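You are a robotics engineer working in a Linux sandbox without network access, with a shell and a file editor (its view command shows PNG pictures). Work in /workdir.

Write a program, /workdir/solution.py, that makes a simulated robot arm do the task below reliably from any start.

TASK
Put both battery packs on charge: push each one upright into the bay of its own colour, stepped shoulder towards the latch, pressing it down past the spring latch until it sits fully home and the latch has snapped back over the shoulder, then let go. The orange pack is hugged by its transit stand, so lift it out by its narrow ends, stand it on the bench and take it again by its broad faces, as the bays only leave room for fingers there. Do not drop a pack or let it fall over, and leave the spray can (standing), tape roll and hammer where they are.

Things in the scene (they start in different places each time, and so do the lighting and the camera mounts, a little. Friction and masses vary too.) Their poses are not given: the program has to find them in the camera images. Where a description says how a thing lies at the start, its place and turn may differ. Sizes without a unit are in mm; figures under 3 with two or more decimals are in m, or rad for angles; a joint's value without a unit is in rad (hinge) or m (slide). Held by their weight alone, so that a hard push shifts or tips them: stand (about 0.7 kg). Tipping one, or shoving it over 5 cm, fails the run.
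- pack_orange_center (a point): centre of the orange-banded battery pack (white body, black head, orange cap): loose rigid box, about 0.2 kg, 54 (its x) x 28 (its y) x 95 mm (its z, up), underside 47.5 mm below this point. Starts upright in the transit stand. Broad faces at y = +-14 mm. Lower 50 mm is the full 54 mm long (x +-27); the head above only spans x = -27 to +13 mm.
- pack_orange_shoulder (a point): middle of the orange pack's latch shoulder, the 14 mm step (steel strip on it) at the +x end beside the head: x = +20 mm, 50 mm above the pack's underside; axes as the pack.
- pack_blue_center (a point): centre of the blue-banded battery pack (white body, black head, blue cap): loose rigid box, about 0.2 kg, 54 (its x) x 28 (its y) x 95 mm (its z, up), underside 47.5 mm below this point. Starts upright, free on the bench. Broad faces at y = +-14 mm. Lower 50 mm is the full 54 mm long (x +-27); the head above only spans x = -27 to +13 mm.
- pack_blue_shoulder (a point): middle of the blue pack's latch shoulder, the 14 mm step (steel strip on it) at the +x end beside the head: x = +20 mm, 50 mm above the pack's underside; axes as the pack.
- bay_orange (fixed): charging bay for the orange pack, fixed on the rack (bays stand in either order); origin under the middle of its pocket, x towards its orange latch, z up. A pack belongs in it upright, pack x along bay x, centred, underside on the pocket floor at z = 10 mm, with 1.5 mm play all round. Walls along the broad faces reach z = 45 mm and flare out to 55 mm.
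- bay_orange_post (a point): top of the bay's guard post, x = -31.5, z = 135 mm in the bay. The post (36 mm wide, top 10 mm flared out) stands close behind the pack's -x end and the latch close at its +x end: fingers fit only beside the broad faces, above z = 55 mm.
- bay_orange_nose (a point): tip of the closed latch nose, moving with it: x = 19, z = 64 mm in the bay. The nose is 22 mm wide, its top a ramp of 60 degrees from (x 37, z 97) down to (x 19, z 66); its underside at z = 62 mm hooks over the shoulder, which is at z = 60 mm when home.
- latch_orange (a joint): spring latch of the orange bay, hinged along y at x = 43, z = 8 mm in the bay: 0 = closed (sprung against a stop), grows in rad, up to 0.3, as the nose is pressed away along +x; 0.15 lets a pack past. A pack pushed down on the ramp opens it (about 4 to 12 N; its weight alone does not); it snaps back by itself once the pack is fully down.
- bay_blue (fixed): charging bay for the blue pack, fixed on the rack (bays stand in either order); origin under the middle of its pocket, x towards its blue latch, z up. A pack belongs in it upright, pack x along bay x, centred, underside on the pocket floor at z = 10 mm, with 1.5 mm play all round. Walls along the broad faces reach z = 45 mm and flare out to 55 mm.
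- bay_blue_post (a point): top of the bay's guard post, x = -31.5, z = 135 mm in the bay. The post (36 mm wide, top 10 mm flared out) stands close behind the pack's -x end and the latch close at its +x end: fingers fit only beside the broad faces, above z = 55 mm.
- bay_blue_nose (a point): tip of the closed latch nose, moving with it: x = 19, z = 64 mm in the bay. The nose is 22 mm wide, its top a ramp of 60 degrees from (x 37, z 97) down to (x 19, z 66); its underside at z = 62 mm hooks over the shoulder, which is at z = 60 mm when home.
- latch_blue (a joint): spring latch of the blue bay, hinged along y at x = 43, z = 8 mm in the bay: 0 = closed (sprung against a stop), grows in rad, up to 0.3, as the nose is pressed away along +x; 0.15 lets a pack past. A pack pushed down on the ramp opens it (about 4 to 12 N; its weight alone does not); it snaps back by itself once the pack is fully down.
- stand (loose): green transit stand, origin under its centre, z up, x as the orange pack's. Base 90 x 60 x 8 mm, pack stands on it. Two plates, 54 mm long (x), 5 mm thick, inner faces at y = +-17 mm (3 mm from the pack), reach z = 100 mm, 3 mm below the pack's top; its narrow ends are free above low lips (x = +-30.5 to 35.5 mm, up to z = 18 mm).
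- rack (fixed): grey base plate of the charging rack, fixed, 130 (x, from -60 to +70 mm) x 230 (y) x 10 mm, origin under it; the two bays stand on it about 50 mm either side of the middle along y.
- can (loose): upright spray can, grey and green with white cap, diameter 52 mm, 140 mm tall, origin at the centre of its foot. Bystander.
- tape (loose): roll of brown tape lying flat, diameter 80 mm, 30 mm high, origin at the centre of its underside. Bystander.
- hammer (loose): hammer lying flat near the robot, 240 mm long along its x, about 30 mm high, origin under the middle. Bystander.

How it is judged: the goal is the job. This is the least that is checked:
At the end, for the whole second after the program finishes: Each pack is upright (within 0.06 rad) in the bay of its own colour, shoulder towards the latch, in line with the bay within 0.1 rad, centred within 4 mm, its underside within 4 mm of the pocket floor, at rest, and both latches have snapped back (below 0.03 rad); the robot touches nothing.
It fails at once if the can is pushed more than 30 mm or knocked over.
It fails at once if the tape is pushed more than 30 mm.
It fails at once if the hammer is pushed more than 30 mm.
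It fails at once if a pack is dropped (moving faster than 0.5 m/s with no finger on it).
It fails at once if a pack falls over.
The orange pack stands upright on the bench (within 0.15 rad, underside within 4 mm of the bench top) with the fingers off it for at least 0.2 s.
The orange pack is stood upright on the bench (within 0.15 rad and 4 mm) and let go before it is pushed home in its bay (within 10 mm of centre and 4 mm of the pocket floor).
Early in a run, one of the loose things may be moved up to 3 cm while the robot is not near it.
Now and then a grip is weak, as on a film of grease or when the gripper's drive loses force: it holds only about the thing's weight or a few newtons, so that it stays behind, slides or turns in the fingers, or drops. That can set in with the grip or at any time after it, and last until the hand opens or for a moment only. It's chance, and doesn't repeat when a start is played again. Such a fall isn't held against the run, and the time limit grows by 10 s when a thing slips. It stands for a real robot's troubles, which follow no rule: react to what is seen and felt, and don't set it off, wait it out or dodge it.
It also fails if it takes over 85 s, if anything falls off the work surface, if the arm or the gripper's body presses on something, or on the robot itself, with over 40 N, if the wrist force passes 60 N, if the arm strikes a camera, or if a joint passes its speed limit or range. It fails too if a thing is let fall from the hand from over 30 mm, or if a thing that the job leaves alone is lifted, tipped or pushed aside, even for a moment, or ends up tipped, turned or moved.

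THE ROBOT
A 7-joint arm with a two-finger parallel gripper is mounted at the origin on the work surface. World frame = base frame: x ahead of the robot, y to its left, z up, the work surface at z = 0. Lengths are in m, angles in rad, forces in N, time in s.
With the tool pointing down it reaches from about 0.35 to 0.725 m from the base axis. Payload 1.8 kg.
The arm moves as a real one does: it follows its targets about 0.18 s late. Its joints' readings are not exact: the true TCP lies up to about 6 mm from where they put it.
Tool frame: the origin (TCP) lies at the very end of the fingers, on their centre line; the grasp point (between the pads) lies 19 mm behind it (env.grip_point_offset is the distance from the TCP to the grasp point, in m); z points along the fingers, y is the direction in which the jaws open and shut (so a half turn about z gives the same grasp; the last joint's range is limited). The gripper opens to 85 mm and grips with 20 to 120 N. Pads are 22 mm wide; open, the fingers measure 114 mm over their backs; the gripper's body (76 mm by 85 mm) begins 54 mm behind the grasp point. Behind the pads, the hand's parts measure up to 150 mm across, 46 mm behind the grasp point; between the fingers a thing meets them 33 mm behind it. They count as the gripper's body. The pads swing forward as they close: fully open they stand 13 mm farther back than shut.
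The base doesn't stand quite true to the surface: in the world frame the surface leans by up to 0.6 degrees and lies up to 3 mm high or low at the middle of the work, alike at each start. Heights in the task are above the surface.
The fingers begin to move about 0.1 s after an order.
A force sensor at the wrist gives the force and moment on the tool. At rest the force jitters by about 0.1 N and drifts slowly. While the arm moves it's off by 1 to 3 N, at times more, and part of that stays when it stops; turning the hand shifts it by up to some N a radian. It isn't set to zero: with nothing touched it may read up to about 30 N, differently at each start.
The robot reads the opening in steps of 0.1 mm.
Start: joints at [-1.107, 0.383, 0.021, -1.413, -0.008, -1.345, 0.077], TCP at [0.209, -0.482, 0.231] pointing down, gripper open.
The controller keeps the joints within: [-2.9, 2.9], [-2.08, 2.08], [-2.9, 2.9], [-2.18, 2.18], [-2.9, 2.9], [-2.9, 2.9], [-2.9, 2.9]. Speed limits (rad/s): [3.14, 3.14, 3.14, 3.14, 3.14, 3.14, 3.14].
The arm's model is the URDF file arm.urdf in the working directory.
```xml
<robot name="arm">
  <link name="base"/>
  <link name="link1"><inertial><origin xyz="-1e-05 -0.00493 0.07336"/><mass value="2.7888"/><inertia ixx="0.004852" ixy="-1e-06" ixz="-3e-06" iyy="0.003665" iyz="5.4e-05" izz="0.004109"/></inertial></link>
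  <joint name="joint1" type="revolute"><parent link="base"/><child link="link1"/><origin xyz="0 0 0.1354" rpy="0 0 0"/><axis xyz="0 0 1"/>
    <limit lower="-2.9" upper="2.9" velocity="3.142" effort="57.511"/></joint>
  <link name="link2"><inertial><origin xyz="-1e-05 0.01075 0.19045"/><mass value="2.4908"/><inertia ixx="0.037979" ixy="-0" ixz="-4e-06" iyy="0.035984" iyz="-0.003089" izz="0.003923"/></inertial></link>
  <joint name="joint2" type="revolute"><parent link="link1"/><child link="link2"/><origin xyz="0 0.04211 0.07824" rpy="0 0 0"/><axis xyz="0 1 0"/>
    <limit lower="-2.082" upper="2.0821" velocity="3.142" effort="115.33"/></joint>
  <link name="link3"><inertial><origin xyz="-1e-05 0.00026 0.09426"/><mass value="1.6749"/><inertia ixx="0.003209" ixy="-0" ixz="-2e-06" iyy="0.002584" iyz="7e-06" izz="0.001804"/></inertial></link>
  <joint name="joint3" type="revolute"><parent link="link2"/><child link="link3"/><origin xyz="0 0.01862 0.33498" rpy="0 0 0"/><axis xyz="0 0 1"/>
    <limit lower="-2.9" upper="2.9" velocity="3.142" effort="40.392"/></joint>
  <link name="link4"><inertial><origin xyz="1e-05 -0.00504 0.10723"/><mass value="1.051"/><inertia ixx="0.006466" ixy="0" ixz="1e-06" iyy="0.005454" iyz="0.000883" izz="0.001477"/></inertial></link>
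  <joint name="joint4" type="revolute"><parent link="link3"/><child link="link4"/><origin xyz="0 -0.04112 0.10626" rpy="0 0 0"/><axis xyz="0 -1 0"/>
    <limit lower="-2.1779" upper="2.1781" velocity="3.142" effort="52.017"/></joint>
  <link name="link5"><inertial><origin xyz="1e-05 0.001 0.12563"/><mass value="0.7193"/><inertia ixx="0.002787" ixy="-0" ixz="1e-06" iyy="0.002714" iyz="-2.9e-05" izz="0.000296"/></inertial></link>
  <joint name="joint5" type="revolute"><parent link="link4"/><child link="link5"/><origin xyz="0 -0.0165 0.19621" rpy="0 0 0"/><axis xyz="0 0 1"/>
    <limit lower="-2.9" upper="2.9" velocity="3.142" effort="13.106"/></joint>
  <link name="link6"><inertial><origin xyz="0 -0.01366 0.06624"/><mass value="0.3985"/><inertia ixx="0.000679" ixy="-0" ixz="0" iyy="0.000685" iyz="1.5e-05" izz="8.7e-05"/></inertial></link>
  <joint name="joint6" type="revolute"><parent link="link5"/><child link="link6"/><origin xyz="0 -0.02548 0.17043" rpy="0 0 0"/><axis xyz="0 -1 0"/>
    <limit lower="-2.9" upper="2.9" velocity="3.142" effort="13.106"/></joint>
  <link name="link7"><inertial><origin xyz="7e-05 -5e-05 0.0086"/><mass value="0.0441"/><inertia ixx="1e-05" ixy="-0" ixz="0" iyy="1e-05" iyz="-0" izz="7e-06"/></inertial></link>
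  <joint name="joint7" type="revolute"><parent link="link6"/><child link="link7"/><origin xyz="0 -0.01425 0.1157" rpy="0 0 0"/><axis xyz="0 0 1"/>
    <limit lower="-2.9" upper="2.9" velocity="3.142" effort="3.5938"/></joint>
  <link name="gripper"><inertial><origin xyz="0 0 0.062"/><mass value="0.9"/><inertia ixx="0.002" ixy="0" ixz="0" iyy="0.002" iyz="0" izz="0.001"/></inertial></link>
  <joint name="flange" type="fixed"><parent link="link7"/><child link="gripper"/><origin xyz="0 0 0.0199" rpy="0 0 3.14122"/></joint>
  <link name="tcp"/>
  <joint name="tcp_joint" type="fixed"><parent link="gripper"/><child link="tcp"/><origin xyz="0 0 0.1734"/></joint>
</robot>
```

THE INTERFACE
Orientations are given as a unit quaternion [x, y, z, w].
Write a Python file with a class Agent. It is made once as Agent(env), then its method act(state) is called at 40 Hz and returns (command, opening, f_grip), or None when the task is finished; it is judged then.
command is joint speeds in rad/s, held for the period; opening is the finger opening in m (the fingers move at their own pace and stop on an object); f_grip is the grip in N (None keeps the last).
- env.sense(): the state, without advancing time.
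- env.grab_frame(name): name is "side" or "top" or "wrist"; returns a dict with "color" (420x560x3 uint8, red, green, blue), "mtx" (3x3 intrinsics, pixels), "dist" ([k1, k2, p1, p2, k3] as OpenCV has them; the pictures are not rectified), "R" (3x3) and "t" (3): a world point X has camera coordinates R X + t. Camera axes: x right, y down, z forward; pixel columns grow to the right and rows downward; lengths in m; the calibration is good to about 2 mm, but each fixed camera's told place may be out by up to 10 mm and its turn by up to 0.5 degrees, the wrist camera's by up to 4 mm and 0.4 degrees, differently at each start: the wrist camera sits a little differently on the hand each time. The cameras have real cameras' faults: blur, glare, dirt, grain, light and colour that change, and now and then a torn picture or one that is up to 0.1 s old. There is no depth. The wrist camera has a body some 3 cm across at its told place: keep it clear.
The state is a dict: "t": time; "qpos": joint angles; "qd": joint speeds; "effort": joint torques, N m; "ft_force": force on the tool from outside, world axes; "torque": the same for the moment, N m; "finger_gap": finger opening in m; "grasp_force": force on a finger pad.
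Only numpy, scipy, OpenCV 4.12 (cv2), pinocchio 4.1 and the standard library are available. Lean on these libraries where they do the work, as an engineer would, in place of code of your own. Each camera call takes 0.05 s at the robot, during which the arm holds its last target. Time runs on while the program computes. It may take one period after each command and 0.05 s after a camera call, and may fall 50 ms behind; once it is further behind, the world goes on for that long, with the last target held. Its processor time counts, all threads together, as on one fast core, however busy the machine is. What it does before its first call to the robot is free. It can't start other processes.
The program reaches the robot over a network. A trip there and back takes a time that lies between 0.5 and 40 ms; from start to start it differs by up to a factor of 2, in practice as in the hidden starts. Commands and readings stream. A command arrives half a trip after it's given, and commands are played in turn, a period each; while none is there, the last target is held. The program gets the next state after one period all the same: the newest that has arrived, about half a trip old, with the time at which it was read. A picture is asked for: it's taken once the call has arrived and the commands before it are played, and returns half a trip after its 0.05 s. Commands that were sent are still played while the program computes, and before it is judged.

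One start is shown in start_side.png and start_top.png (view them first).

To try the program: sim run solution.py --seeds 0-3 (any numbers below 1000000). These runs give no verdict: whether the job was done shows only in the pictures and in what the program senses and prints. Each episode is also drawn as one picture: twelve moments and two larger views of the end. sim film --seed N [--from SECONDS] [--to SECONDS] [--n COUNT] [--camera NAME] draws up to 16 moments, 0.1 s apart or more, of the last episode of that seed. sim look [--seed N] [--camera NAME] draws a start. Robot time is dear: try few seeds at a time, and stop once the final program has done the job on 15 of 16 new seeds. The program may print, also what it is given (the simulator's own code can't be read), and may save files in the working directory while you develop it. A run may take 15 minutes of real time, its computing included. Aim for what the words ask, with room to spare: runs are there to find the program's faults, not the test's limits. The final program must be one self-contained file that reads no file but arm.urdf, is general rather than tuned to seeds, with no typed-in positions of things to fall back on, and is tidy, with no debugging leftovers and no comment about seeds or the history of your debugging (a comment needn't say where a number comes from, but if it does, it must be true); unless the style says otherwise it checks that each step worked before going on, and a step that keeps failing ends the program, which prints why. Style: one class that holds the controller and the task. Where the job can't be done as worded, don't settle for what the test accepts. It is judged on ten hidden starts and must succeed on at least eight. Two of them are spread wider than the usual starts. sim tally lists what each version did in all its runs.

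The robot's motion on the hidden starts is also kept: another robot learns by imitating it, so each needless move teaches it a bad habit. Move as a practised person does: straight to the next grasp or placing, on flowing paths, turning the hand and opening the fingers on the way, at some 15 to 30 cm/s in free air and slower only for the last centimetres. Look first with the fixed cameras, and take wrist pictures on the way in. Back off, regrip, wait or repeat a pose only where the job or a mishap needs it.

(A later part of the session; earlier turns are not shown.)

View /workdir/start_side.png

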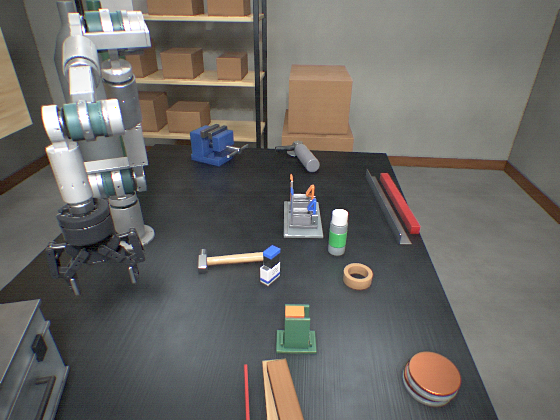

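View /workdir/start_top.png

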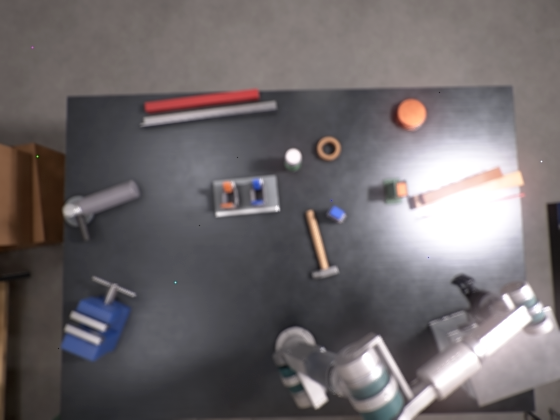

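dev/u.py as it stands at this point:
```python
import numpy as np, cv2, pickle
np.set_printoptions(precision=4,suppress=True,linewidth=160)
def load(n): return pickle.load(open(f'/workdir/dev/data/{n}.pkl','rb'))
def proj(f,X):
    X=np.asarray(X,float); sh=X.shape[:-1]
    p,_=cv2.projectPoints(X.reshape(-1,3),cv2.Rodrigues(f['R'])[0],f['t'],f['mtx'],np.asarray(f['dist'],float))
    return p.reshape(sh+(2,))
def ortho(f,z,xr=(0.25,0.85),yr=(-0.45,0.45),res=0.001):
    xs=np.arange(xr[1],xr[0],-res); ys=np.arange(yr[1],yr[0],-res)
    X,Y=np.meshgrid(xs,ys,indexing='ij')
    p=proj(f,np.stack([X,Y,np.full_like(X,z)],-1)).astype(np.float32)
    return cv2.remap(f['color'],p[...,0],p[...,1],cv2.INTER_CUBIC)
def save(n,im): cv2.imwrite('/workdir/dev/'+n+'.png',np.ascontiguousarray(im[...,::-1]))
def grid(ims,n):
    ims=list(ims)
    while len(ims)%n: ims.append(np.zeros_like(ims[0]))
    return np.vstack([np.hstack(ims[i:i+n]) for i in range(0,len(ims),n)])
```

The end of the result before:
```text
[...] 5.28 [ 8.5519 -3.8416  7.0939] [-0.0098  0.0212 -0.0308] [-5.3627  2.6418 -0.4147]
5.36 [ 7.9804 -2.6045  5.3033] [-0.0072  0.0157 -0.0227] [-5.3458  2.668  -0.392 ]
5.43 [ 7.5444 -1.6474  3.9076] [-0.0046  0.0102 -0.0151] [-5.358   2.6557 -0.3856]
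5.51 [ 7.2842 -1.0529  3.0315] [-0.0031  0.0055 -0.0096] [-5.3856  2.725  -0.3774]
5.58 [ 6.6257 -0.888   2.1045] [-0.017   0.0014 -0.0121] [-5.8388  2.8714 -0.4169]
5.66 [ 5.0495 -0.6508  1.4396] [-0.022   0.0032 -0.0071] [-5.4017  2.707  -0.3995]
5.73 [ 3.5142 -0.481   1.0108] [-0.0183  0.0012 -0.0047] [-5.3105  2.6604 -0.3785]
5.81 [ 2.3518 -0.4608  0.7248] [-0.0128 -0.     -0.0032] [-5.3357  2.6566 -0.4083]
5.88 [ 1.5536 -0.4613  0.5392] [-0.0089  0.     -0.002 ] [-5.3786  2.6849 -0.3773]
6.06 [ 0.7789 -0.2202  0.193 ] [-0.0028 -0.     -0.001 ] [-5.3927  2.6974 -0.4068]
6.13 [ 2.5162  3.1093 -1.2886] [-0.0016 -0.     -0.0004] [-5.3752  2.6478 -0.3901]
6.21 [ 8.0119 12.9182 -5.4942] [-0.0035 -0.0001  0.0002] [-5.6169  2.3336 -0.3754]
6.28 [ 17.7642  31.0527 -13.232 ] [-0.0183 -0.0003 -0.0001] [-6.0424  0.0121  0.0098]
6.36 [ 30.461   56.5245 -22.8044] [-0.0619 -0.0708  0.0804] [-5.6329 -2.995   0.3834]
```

```bash
cd /workdir; cat > solution.py <<'E'
"""Puts the orange and the blue battery pack on charge.

The fixed cameras give the layout of the bench. On the way in to each grasp and each bay, models
of the parts are fitted to the edges in wrist pictures, and the wrist force guards every descent.
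The task is a chain of generators, in which each `yield` lets one control period pass.
"""
import cv2
import numpy as np
import pinocchio as pin

DT = 0.025
MM = 1e-3

BENCH, ORANGE, BLUE, GREEN, WHITE, BLACK, GREY, HAND = range(8)
PAINT = np.float32([[60, 60, 60], [235, 125, 55], [50, 90, 200], [65, 150, 95],
                    [215, 215, 215], [35, 35, 35], [130, 130, 130], [40, 40, 40]])
NAMES = {ORANGE: "orange", BLUE: "blue"}

# A pack's frame lies under the middle of its underside, x towards the shoulder.
PACK_HEIGHT = 95 * MM
HEAD_X = -7 * MM
GRIP_HEIGHT = 64 * MM
STAND_FLOOR = 8 * MM
RACK_TOP = 10 * MM
# Heights of a pack's underside in the bay.
POST_TOP, RAMP, POCKET_FLOOR = 135 * MM, 80 * MM, 10 * MM

GRIP_FORCE = 80.0
FREE_SPEED = 0.28
TURN_SPEED = 1.9
TRIES = 4


def pose(x=0.0, y=0.0, z=0.0, yaw=0.0):
    T = np.eye(4)
    T[:3, :3] = pin.rpy.rpyToMatrix(0.0, 0.0, float(yaw))
    T[:3, 3] = x, y, z
    return T


def transform(T, points):
    return points @ T[:3, :3].T + T[:3, 3]


def heading(T):
    return np.arctan2(T[1, 0], T[0, 0])


def lean(T):
    return np.arccos(np.clip(T[2, 2], -1, 1))


def wrap(angle):
    return (angle + np.pi) % (2 * np.pi) - np.pi


def box(x0, x1, y0, y1, z0, z1, paint):
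    """A prism: anticlockwise outline in x and z, its y range (all in mm), and its paint."""
    return [(x0, z0), (x1, z0), (x1, z1), (x0, z1)], y0, y1, paint


inv, norm = np.linalg.inv, np.linalg.norm
DOWN = np.diag([1.0, -1.0, -1.0, 1.0])


class Agent:
    def __init__(self, env):
        cv2.setNumThreads(1)
        self.env = env
        self.arm = pin.buildModelFromUrdf("arm.urdf")
        self.arm_data = self.arm.createData()
        self.tcp_frame = self.arm.getFrameId("tcp")
        self.pack_model = {c: self.solid(self.pack_prisms(c)) for c in NAMES}
        self.stand_model = self.solid(self.pack_prisms(ORANGE) + self.stand_prisms())
        self.mount = None

    # ---------------------------------------------------------------- models

    @staticmethod
    def pack_prisms(colour):
        return [box(-27, 27, -14, 14, 0, 6, WHITE), box(-27, 27, -14, 14, 6, 15.5, colour),
                box(-27, 27, -14, 14, 15.5, 50, WHITE), box(-27, 13, -14, 14, 50, 82, BLACK),
                box(-27, 13, -14, 14, 82, 95, colour)]

    @staticmethod
    def stand_prisms():
        """The stand, in the frame of the pack that stands in it."""
        return [box(-45, 45, -30, 30, -8, 0, GREEN), box(-27, 27, 17, 22, 0, 92, GREEN),
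                box(-27, 27, -22, -17, 0, 92, GREEN)]

    @staticmethod
    def latch_prisms(colour, y=0.0):
        nose = [(19, 62), (39, 62), (39, 97), (37, 97), (19, 66)]
        return [(nose, y - 11, y + 11, colour), box(39, 46.5, y - 11, y + 11, 60, 98, colour),
                box(39, 46.5, y - 11, y + 11, 10, 60, HAND)]

    def rack_prisms(self, orange_y):
        """The rack, in a frame midway between its bays; the orange bay lies at orange_y (mm)."""
        prisms = [box(-60, 70, -115, 115, -10, 0, GREY)]
        flare = [(-28.3, 124.5), (-34.6, 134.7), (-37.4, 132.9), (-32, 123.6)]
        for colour, y in ((ORANGE, orange_y), (BLUE, -orange_y)):
            prisms += self.latch_prisms(colour, y)
            prisms += [(flare, y - 18, y + 18, colour), box(-34.5, -28.5, y - 18, y + 18, 0, 124, GREY)]
        return prisms

    @staticmethod
    def hand_prisms(gap):
        """Rough shape of the hand in the tool frame: it only marks what the hand hides."""
        half = gap / MM / 2
        tip = -13 * (half / 42.5) ** 2.5
        prisms = [box(-40, 32, -80, 80, -140, -100, HAND)]
        for side in (-1, 1):
            prisms += [box(-12, 12, *sorted((side * (half - 0.5), side * (half + 15))), -100, tip + 1, HAND),
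                       box(-14, 14, *sorted((side * (half - 2), side * 75)), -100, tip - 37, HAND)]
        return prisms

    @staticmethod
    def solid(prisms, with_edges=True):
        """Face planes of convex prisms for casting rays, and points along their edges."""
        planes = np.tile([0, 0, 0, 1.0], (len(prisms), 7, 1))
        corners, points, tangents, paints = [], [], [], []
        for i, (outline, y0, y1, paint) in enumerate(prisms):
            planes[i, :2] = [0, -1, 0, -y0 * MM], [0, 1, 0, y1 * MM]
            for k, ((xa, za), (xb, zb)) in enumerate(zip(outline, outline[1:] + outline[:1])):
                normal = np.array([zb - za, 0, xa - xb]) / np.hypot(zb - za, xa - xb)
                planes[i, k + 2] = *normal, normal @ [xa, 0, za] * MM
                a0, a1, b0, b1 = np.array([[xa, y0, za], [xa, y1, za], [xb, y0, zb], [xb, y1, zb]]) * MM
                corners += [a0, a1]
                if with_edges and paint in (ORANGE, BLUE, GREEN, WHITE):
                    for a, b in ((a0, b0), (a1, b1), (a0, a1)):
                        length = norm(b - a)
                        count = int(np.clip(length / ((3 if a is a0 and b is a1 else 4) * MM), 1, 12))
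                        points += list(np.linspace(a, b, count + 2)[1:-1])
                        tangents += [(b - a) / length] * count
                        paints += [paint] * count
        points = np.array(points)
        return dict(planes=planes, paint=np.array([p[3] for p in prisms]), corners=np.array(corners),
                    points=points, tangents=np.array(tangents), point_paint=np.array(paints),
                    give=np.zeros_like(points))

    def set_rack(self, orange_y):
        self.orange_y = orange_y
        self.rack_model = self.solid(self.rack_prisms(orange_y / MM))
        self.rack_model["give"][:, 1] = np.where(self.rack_model["point_paint"] == ORANGE, 1, -1)

    def bay(self, colour):
        return self.rack @ pose(y=self.orange_y if colour == ORANGE else -self.orange_y)

    # ---------------------------------------------------------------- pictures

    def picture(self, camera):
        """A white-balanced picture with its calibration."""
        view = dict(self.env.grab_frame(camera))
        grey = np.median(view["color"][::8, ::8].reshape(-1, 3), axis=0) + 8
        view["rgb"] = view["color"] * np.float32(grey.mean() / grey)
        view["floor"] = np.float32(0.3 * grey.mean())
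        view["dist"] = np.asarray(view["dist"], float)
        place = np.eye(4)
        place[:3, :3], place[:3, 3] = view["R"].T, -view["R"].T @ view["t"]
        if camera == "wrist":
            state = self.env.sense()
            if self.mount is None:
                self.told_mount = self.mount = inv(self.fk(state["qpos"])) @ place
            view["hand"] = place @ inv(self.told_mount)
            view["fingers"] = self.solid(self.hand_prisms(state["finger_gap"]), False), view["hand"]
            place = view["hand"] @ self.mount
        view["place"] = place
        return view

    @staticmethod
    def project(view, points):
        local = (points - view["place"][:3, 3]) @ view["place"][:3, :3]
        flat = local[..., :2] / np.maximum(local[..., 2:], 1e-3)
        k1, k2, _, _, k3 = view["dist"]
        if k1:
            r2 = np.minimum((flat * flat).sum(-1, keepdims=True), 1.2)
            flat = flat * (1 + r2 * (k1 + r2 * (k2 + r2 * k3)))
        return flat * np.diag(view["mtx"])[:2] + view["mtx"][:2, 2]

    @staticmethod
    def cast(view, pixels, scene):
        """Depth and paint of what the rays through the pixels hit among the (model, pose) pairs."""
        flat = cv2.undistortPoints(pixels.reshape(-1, 1, 2).astype(float), view["mtx"], view["dist"])[:, 0]
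        rays = np.c_[flat, np.ones(len(flat))]
        depth, paint = np.full(len(rays), np.inf), np.full(len(rays), BENCH)
        for model, T in scene:
            eye = inv(T) @ view["place"]
            normals = model["planes"][..., :3]
            slope = np.float32(normals @ eye[:3, :3]) @ np.float32(rays.T)
            slope[slope == 0] = 1e-9
            reach = np.float32(model["planes"][..., 3] - normals @ eye[:3, 3])[..., None] / slope
            enter, leave = np.where(slope < 0, reach, 0).max(1), np.where(slope > 0, reach, np.inf).min(1)
            enter[enter >= leave] = np.inf
            nearer = enter.min(0) < depth
            depth[nearer], paint[nearer] = enter.min(0)[nearer], model["paint"][enter.argmin(0)[nearer]]
        return depth, paint

    @staticmethod
    def sample(image, pixels):
        return cv2.remap(image, np.float32(pixels), None, cv2.INTER_LINEAR, borderMode=cv2.BORDER_REPLICATE)

    @staticmethod
    def tone(rgb, floor=20.0, brightness=0.25):
        """Log colour with the brightness played down, so that light and shade matter little."""
        return np.log(rgb + np.float32(floor)) @ np.float32(np.eye(3) - (1 - brightness) / 3)

    # ---------------------------------------------------------------- coarse search

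    def match(self, view, model, T, radius):
        """Slides a drawing of the model over the picture: best correlation and the shift on the bench."""
        corners = self.project(view, transform(T, model["corners"]))
        top = transform(T, model["corners"]).mean(0)
        top[2] = 0.8 * transform(T, model["corners"])[:, 2].max()
        along = (self.project(view, top + MM * np.eye(3)[:2]) - self.project(view, top)).T / MM
        step = max(1, int(np.sqrt(np.prod(np.ptp(corners, axis=0))) / 36))
        margin = int(radius * norm(along, 2) / step) + 1
        low, high = corners.min(0) - 3 * step, corners.max(0) + 3 * step
        if norm(high - low) > 600:
            return 0.0, np.zeros(2)
        grid = np.stack(np.meshgrid(*(np.arange(a - margin * step, b + margin * step, step)
                                      for a, b in zip(low, high))), -1)
        inner = grid[margin:-margin, margin:-margin]
        drawing = PAINT[self.cast(view, inner, [(model, T)])[1]].reshape(*inner.shape[:2], 3)
        drawing = self.tone(cv2.GaussianBlur(drawing, (0, 0), 0.8), brightness=0.4)
        seen = self.tone(cv2.GaussianBlur(self.sample(view["rgb"], grid), (0, 0), 0.6), view["floor"], 0.4)
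        _, score, _, at = cv2.minMaxLoc(cv2.matchTemplate(seen, drawing, cv2.TM_CCOEFF_NORMED))
        return score, np.linalg.solve(along, (np.array(at) - margin) * step)

    def search(self, views, model, poses, radius):
        """The one of the poses that, shifted by up to the radius, best explains the pictures."""
        best = -np.inf, None
        for T in poses:
            scores, shifts = zip(*(self.match(view, model, T, radius) for view in views))
            if np.mean(scores) > best[0]:
                shift = np.average(shifts, axis=0, weights=np.maximum(scores, 0.01) ** 2)
                best = np.mean(scores), pose(*shift) @ T
            yield from self.breathe()
        return best

    @staticmethod
    def turned(T, turns):
        """A pack's pose, turned about the vertical through its head."""
        head = pose(*transform(T, np.array([HEAD_X, 0, GRIP_HEIGHT])))
        return [head @ pose(yaw=turn) @ inv(head) @ T for turn in turns]

    def take_overview(self):
        """Pictures of both fixed cameras, with maps of how much each pixel shows of each paint."""
        views = [self.picture("side"), self.picture("top")]
        for view in views:
            smooth = cv2.GaussianBlur(view["rgb"], (0, 0), 1.2)
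            small = np.uint8(np.clip(cv2.resize(smooth, None, fx=0.25, fy=0.25), 0, 255))
            ground = np.float32(cv2.resize(cv2.medianBlur(small, 15), smooth.shape[1::-1]))
            change = np.log(smooth + view["floor"]) - np.log(ground + view["floor"])
            yield from self.breathe()
            brighter = cv2.transform(change, np.full((1, 3), 1 / 3))
            chroma = change - brighter[..., None]
            strength = cv2.transform(chroma * chroma, np.ones((1, 3)))
            view["maps"] = {WHITE: np.tanh(np.maximum(brighter, 0) / 0.5)}
            view["busy"] = np.float32((brighter > 0.2) | (strength > 0.13 ** 2))
            for paint in (ORANGE, BLUE, GREEN):
                hue = self.tone(PAINT[paint], brightness=0)
                amount = cv2.transform(chroma, hue[None] / norm(hue))
                amount -= 0.8 * np.sqrt(np.maximum(strength - amount ** 2, 0))
                spread = cv2.dilate(np.tanh(np.maximum(amount, 0) / 0.2), np.ones((4, 4)))
                view["maps"][paint] = cv2.GaussianBlur(spread, (0, 0), 1.5)
                yield from self.breathe()
        self.views = views

    def evidence(self, paint, height):
        """For each cell of the bench, how surely both fixed cameras see the paint at that height."""
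        points = np.dstack([CELLS, np.full(CELLS.shape[:2], height)])
        side, top = (self.sample(view["maps"][paint], self.project(view, points)) for view in self.views)
        return np.sqrt((side + 0.03) * (top + 0.1))

    @staticmethod
    def peaks(score, count):
        score = score.copy()
        for _ in range(count):
            at = CELLS[np.unravel_index(score.argmax(), score.shape)]
            score[norm(CELLS - at, axis=2) < 0.04] = 0
            yield at

    def find_pack(self, model, score, height):
        """Tries the likeliest places for a standing pack at all turns."""
        found = []
        for x, y in self.peaks(score * WITHIN_REACH, 3):
            turns = self.turned(pose(x - HEAD_X, y, height), np.radians(np.arange(0, 360, 20)))
            found.append((yield from self.search(self.views, model, turns, 0.018)))
            if found[-1][0] > 0.6:
                break
        _, T = max(found, key=lambda f: f[0])
        return (yield from self.search(self.views, model, self.turned(T, np.radians([-10, 0, 10])), 0.015))

    def find_stand(self):
        green = cv2.GaussianBlur(self.evidence(GREEN, 0.04), (0, 0), 2)
        score = green * self.evidence(ORANGE, STAND_FLOOR + PACK_HEIGHT)
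        return (yield from self.find_pack(self.stand_model, score, STAND_FLOOR))

    def find_rack(self):
        """Looks for the coloured latches and post tops of both bays together."""
        marks = []
        for colour, side in ((ORANGE, 1), (BLUE, -1)):
            marks += [(np.log(self.evidence(colour, RACK_TOP + z)), np.array([x, side * 0.05, 0]))
                      for x, z in ((0.034, 0.088), (-0.033, 0.13))]
            yield from self.breathe()
        best = -np.inf, None, None
        for yaw in np.radians(np.arange(0, 360, 10)):
            for order in (1, -1):
                shifts = [np.rint(transform(pose(yaw=yaw), at * [1, order, 1])[:2] / CELL) for _, at in marks]
                score = sum(np.roll(mark, -shift.astype(int), (0, 1)) for (mark, _), shift in zip(marks, shifts))
                score[~WITHIN_REACH] = -np.inf
                if score.max() > best[0]:
                    x, y = CELLS[np.unravel_index(score.argmax(), score.shape)]
                    best = score.max(), pose(x, y, RACK_TOP, yaw), order
            yield from self.breathe()
        self.set_rack(0.05 * best[2])
        turns = [best[1] @ pose(yaw=turn) for turn in np.radians(np.arange(-12, 13, 4))]
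        return (yield from self.search(self.views, self.rack_model, turns, 0.02))

    def find_blue(self):
        score = self.evidence(BLUE, PACK_HEIGHT - 0.005) * (self.distance_to_rack() > 0.01)
        return (yield from self.find_pack(self.pack_model[BLUE], score, 0.0))

    def find_can(self):
        score = self.evidence(GREEN, 0.055) * cv2.GaussianBlur(self.evidence(WHITE, 0.135), (0, 0), 1.5)
        return next(self.peaks(score * (norm(CELLS - self.stand[:2, 3], axis=2) > 0.06), 1))

    def distance_to_rack(self):
        local = (CELLS - self.rack[:2, 3]) @ self.rack[:2, :2]
        return norm(np.maximum(np.abs(local - [0.005, 0]) - [0.065, 0.115], 0), axis=2)

    # ---------------------------------------------------------------- fitting edges

    def pixels_and_normals(self, view, points, tangents):
        pixels = self.project(view, points)
        along = self.project(view, points + MM * tangents) - pixels
        return pixels, along[:, ::-1] * [-1, 1] / (norm(along, axis=1, keepdims=True) + 1e-12)

    def outline(self, view, model, T, others):
        """The model's edge points that should show as a border between two paints, and the tone step."""
        scene = [(model, T), view["fingers"], *others]
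        points = transform(T, model["points"])
        pixels, normals = self.pixels_and_normals(view, points, model["tangents"] @ T[:3, :3].T)
        depth = transform(inv(view["place"]), points)[:, 2]
        kept = np.flatnonzero((pixels > 6).all(1) & (pixels < np.array(view["rgb"].shape[1::-1]) - 7).all(1))
        if len(kept):
            kept = kept[self.cast(view, pixels[kept], scene)[0] > depth[kept] - MM]
        if not len(kept):
            return kept, None
        across = pixels[kept, None] + np.array([[-1.8], [-0.2], [0.2], [1.8]]) * normals[kept, None]
        paint = self.cast(view, across, scene)[1].reshape(-1, 4)
        tones = self.tone(PAINT)
        step = tones[paint[:, 2]] - tones[paint[:, 1]]
        clean = ((paint[:, 0] == paint[:, 1]) & (paint[:, 2] == paint[:, 3]) & (norm(step, axis=1) > 0.3)
                 & (paint != HAND).all(1) & (paint == model["point_paint"][kept, None]).any(1))
        return kept[clean], step[clean]

    def find_edges(self, view, pixels, normals, step, reach):
        """How far along each normal the expected tone step lies, and whether it was seen at all."""
        offsets = np.arange(-reach - 3, reach + 3.1, 0.5)
        line = pixels[:, None] + offsets[:, None] * normals[:, None]
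        along = (normals[:, ::-1] * [1, -1])[:, None]
        profile = sum(self.sample(view["rgb"], line + k * along) for k in (-1, 0, 1)) / 3
        level = np.einsum("nsc,nc->ns", self.tone(profile, view["floor"]), step / (step ** 2).sum(1)[:, None])
        rise = level[:, 9:-3] - level[:, 3:-9]
        best = (np.minimum(rise, 0.2 + 0.5 * rise) * (1 - 0.4 * (offsets[6:-6] / reach) ** 2)).argmax(1)
        rows = np.arange(len(pixels))
        # The share of the far side's colour within a short window places the edge between pixels.
        window = profile[rows[:, None], best[:, None] + np.arange(2, 11)]
        jump = window[:, -1] - window[:, 0]
        share = np.einsum("nsc,nc->ns", window - window[:, :1], jump) / ((jump ** 2).sum(1)[:, None] + 1e-6)
        return offsets[best + 6] + 0.5 * (4.5 - np.clip(share, 0, 1).sum(1)), rise[rows, best] > 0.2

    def fit(self, view, model, prior, spread, others=(), reaches=(9, 6, 3, 2)):
        """Fits the model to the edges in a wrist picture.

        `spread` is the prior's uncertainty: along and about the model's axes, then along its `give`.
        Returns the share of the outline that was found in place, the pose, and the give taken up.
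        """
        T, give = prior.copy(), 0.0
        stiffness = np.diag(1 / np.square(spread))
        for reach in reaches:
            if reach in (reaches[0], reaches[-2]):
                kept, step = self.outline(view, model, T, others)
                if len(kept) < 12:
                    return 0.0, prior, 0.0
            local, loose = model["points"][kept], model["give"][kept]
            pixels, normals = self.pixels_and_normals(view, transform(T, local + give * loose),
                                                      model["tangents"][kept] @ T[:3, :3].T)
            offsets, seen = self.find_edges(view, pixels, normals, step, reach)
            edges = pixels + offsets[:, None] * normals
            for scale in (0.7, 0.45, 0.3):
                nudged = local + give * loose + np.vstack([np.zeros(3), 0.1 * MM * np.eye(3)])[:, None]
                misses = ((edges - self.project(view, transform(T, nudged))) * normals).sum(2)
                slope = (misses[0] - misses[1:]).T / (0.1 * MM)
                J = np.c_[slope, np.cross(local, slope), (slope * loose).sum(1)]
                weighted = J.T * (0.5 * seen / (1 + (misses[0] / (scale * reach)) ** 2) ** 2)
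                moved = np.r_[pin.log6(inv(prior) @ T).vector, give]
                change = np.linalg.solve(weighted @ J + stiffness, weighted @ misses[0] - stiffness @ moved)
                T, give = T @ pin.exp6(change[:6]).homogeneous, give + change[6]
        return float(np.mean(seen & (np.abs(misses[0]) < 1.2))), T, give

    def calibrate_mount(self, view, gap):
        """Finds where the wrist camera really sits from the outlines of the wide open finger pads."""
        inner, outer, tip = gap / 2, gap / 2 + 7.3 * MM, -13 * MM
        front, back, root = 11 * MM, -11 * MM, tip - 32 * MM
        lines = []
        for side in (-1, 1):
            corner = {(x, y, z): np.array([x, side * y, z])
                      for x in (front, back) for y in (inner, outer) for z in (tip, root)}
            lines += [(corner[front, inner, tip], corner[front, outer, tip]),
                      (corner[front, outer, tip], corner[front, outer, root]),
                      (corner[front, inner, tip], corner[front, inner, root]),
                      (corner[front, inner, tip], corner[back, inner, tip]),
                      (corner[back, inner, tip], corner[back, inner, (tip)] + [0, 0, -20 * MM])]
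        points = np.array([np.linspace(a, b, 12)[1:-1] for a, b in lines])
        tangents = np.array([(b - a) / norm(b - a) for a, b in lines])
        in_hand = dict(view, place=self.told_mount)
        normals = self.pixels_and_normals(in_hand, points[:, 5], tangents)[1]
        image = np.log(cv2.GaussianBlur(cv2.transform(view["rgb"], np.full((1, 3), 1 / 3)), (0, 0), 0.7) + 10)
        gradient = np.dstack(cv2.spatialGradient(np.uint8(image)) if False else
                             (cv2.Sobel(image, -1, 1, 0), cv2.Sobel(image, -1, 0, 1)))
        shift = np.zeros(3)
        for span, count in ((4.2 * MM, 15), (0.6 * MM, 7)):
            axis = np.linspace(-span, span, count)
            shifts = shift + np.stack(np.meshgrid(axis, axis, axis), -1).reshape(-1, 3)
            shifts = shifts[norm(shifts, axis=1) < 5.5 * MM]
            pixels = self.project(in_hand, points.reshape(-1, 3) - shifts[:, None])
            slopes = self.sample(gradient, pixels).reshape(len(shifts), *points.shape[:2], 2)
            contrast = np.abs((slopes.mean(2) * normals).sum(2))
            score = np.sqrt(contrast / (contrast.max(0) + 0.1)) ** 2 @ np.tile([2, 1, 1, 1, 1], 2)
            shift = shifts[score.argmax()]
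        self.mount = pose(*shift) @ self.told_mount
        return shift, score.max()

    def breathe(self):
        yield

    def fk(self, q):
        pin.framesForwardKinematics(self.arm, self.arm_data, q)
        return self.arm_data.oMf[self.tcp_frame].homogeneous.copy()


CELL = 5 * MM
CELLS = np.stack(np.meshgrid(np.arange(0.15, 0.85, CELL), np.arange(-0.55, 0.55, CELL), indexing="ij"), -1)
WITHIN_REACH = np.abs(norm(CELLS, axis=2) - 0.54) < 0.22
E
cd dev; cat > off.py <<'E'
import os,sys,time; os.chdir('/workdir'); sys.path[:0]=['/workdir','/workdir/dev']
from u import *
from solution import *
import solution
class Env:
    def __init__(s,D): s.D=D
    def grab_frame(s,c): return s.D[c+'0']
    def sense(s): return s.D['st']
def run(g):
    try:
        while True: next(g)
    except StopIteration as e: return e.value
def show(T): return np.r_[T[:3,3]*1000,np.degrees(pin.rpy.matrixToRpy(T[:3,:3]))].round(1)
def wire(a,v,im,m,T,z,o,col=(0,255,255)):
    c=(a.project(v,transform(T,m['corners']))-o+.5)*z
    for p in c: cv2.circle(im,tuple(p.astype(int)),1,col,-1)
E
cat > t_coarse.py <<'E'
from off import *
ims=[];im2=[];im3=[]
for s in range(18):
    D=load(f'start_{s}');a=Agent(Env(D));t=time.time();run(a.take_overview());t1=time.time()
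    q1,a.stand=run(a.find_stand());t2=time.time();q2,a.rack=run(a.find_rack());t3=time.time();q3,B=run(a.find_blue());can=a.find_can();t4=time.time()
    w=a.picture('wrist');sh,sc=a.calibrate_mount(w,D['st']['finger_gap'])
    print(s,'%.2f %.2f %.2f'%(q1,q2,q3),show(a.stand)[[0,1,5]],show(a.rack)[[0,1,5]],a.orange_y,show(B)[[0,1,5]],can,'d %.0f'%(1e3*norm(can-B[:2,3])),(sh*1e3).round(1),round(sc,1),np.diff([t,t1,t2,t3,t4,time.time()]).round(2))
    v=a.views[0];o=np.array([240,160]);z=2.2;im=cv2.resize(v['color'][160:370,240:390],None,fx=z,fy=z,interpolation=cv2.INTER_CUBIC)
    for m,T in ((a.stand_model,a.stand),(a.rack_model,a.rack),(a.pack_model[BLUE],B)): wire(a,v,im,m,T,z,o,(255,0,0))
    wire(a,v,im,dict(corners=np.array([[0,0,0],[0,0,.14]])),pose(*can),z,o,(255,0,0));ims.append(im)
    P=np.dstack([CELLS,np.full(CELLS.shape[:2],.015)])
    b=[a.sample(v['busy'],a.project(v,P)) for v in a.views];im2.append(cv2.resize(np.uint8(255*np.dstack([b[0],b[1],b[1]]))[::-1,::-1],None,fx=1.5,fy=1.5))
    im=w['color'][235:325,185:455].astype(np.float32);im=(255*(im/np.percentile(im,99.5)).clip(0,1)**.7).astype(np.uint8);im=cv2.resize(im,None,fx=2.3,fy=2.3,interpolation=cv2.INTER_CUBIC)
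    C=np.array([[x,sg*y,zz] for sg in (-1,1) for x in (-11,11) for y in (42.6,50) for zz in (-13,-45)])/1e3
    wire(a,dict(w,place=a.mount),im,dict(corners=C),np.eye(4),2.3,np.array([185,235]),(0,255,0));im3.append(im)
save('w',grid(ims,6));save('o',grid(im2,6));save('w2',grid(im3,3))
E
OMP_NUM_THREADS=1 python3 t_coarse.py
```

View /workdir/dev/w.png

View /workdir/dev/o.png

View /workdir/dev/w2.png

```text
0 0.69 0.70 0.64 [ 572.4 -329.7  -30. ] [549.6 257.8  16. ] -0.05 [ 578.  -150.9 -170. ] [ 0.675 -0.045] d 144 [1.8 1.8 4.8] 8.1 [0.13 0.22 0.18 0.15 0.11]
1 0.60 0.69 0.81 [ 506.5 -342.3   20. ] [590.5 169.6 -16. ] -0.05 [ 588.7 -122.9   60. ] [ 0.655 -0.005] d 135 [ 2.2 -1.6  4.6] 8.8 [0.11 0.15 0.13 0.11 0.06]
2 0.67 0.74 0.78 [ 531.6 -316.7   30. ] [494.7 220.8 -16. ] -0.05 [ 443.5 -143.3   20. ] [0.695 0.04 ] d 311 [ 3.4 -0.8  3.4] 9.1 [0.06 0.16 0.15 0.11 0.05]
3 0.70 0.68 0.85 [ 598.7 -229.7  -10. ] [556.5 268.2   6. ] -0.05 [643.8 -13.  -70. ] [ 0.705 -0.03 ] d 64 [ 0.2 -0.6  4.8] 8.6 [0.06 0.16 0.12 0.11 0.06]
4 0.57 0.73 0.83 [ 496.7 -292.4   30. ] [515.  211.6 -14. ] -0.05 [ 488.4 -122.6  160. ] [ 0.685 -0.005] d 229 [-0.6 -0.4  0.8] 8.3 [0.06 0.43 0.14 0.13 0.05]
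5 0.71 0.75 0.72 [ 528.9 -330.3  -10. ] [513.  209.6  -6. ] 0.05 [507.1 -27.3 -70. ] [ 0.71 -0.03] d 203 [-2.4 -1.4  3.2] 8.0 [0.06 0.16 0.12 0.12 0.06]
6 0.58 0.69 0.72 [ 577.8 -283.3  -20. ] [533.7 246.4  14. ] 0.05 [ 588.6 -106.6   20. ] [ 0.675 -0.015] d 126 [ 0.8 -1.4  4.8] 7.5 [0.07 0.39 0.11 0.13 0.05]
7 0.58 0.70 0.77 [ 541.8 -311.9   30. ] [566.6 256.9 -10. ] -0.05 [553.2 -47.4 -70. ] [ 0.675 -0.005] d 129 [0.2 0.8 4.8] 9.5 [0.06 0.41 0.14 0.12 0.05]
8 0.65 0.67 0.79 [ 504.2 -244.4  -20. ] [535.2 303.6  10. ] 0.05 [496.9 -81.  -10. ] [ 0.63 -0.01] d 151 [1.4 1.2 4.8] 8.8 [0.06 0.16 0.13 0.11 0.05]
9 0.73 0.78 0.89 [ 602.6 -257.6  -10. ] [609.7 237.1  10. ] 0.05 [480.   46.5 150. ] [0.715 0.015] d 237 [ 0.2 -2.   4.6] 9.5 [0.06 0.16 0.12 0.11 0.06]
10 0.63 0.69 0.80 [ 552.5 -264.5  -20. ] [579.4 239.3 -14. ] -0.05 [ 598. -180. -100.] [0.685 0.01 ] d 209 [2.6 2.2 1.2] 9.5 [0.06 0.16 0.14 0.15 0.07]
11 0.50 0.74 0.72 [ 475.7 -352.5   10. ] [467.9 220.8 -14. ] 0.05 [ 545.8 -103.6  160. ] [0.645 0.01 ] d 151 [ 3.4 -1.4  2.2] 9.3 [0.08 0.51 0.12 0.12 0.05]
12 0.65 0.72 0.85 [ 426.4 -253.3    0. ] [439.1 327.6 -10. ] -0.05 [623.8   1.7   0. ] [0.72 0.01] d 97 [ 3.   1.8 -1. ] 7.6 [0.06 0.15 0.13 0.14 0.07]
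13 0.67 0.74 0.90 [ 442.6 -264.9    0. ] [497.5 285.9  -6. ] -0.05 [ 620.2   -5.2 -160. ] [0.73  0.005] d 110 [ 0.8 -2.4  4.8] 9.2 [0.07 0.14 0.11 0.11 0.06]
14 0.60 0.79 0.87 [ 487.5 -252.1  -20. ] [500.2 285.   14. ] 0.05 [514.  -33.8 100. ] [0.66  0.015] d 154 [ 2.  -1.6  4.8] 9.5 [0.05 0.14 0.11 0.14 0.07]
15 0.76 0.65 0.85 [ 490.6 -310.2  -10. ] [466.7 293.8 -16. ] 0.05 [562.6  44.5  30. ] [ 0.71  -0.045] d 172 [2.  4.4 2.6] 7.5 [0.07 0.19 0.17 0.13 0.06]
16 0.72 0.75 0.84 [ 607.4 -258.9   10. ] [599.6 242.7  -6. ] -0.05 [513.8 -12.   50. ] [ 0.675 -0.03 ] d 162 [2.6 0.4 4.8] 7.8 [0.08 0.22 0.16 0.12 0.05]
17 0.56 0.72 0.74 [ 477.2 -338.3    0. ] [460. 158.  -4.] 0.05 [482.  -36.8 100. ] [0.665 0.005] d 188 [-1.8  0.2  4.8] 7.2 [0.05 0.38 0.11 0.1  0.06]
```

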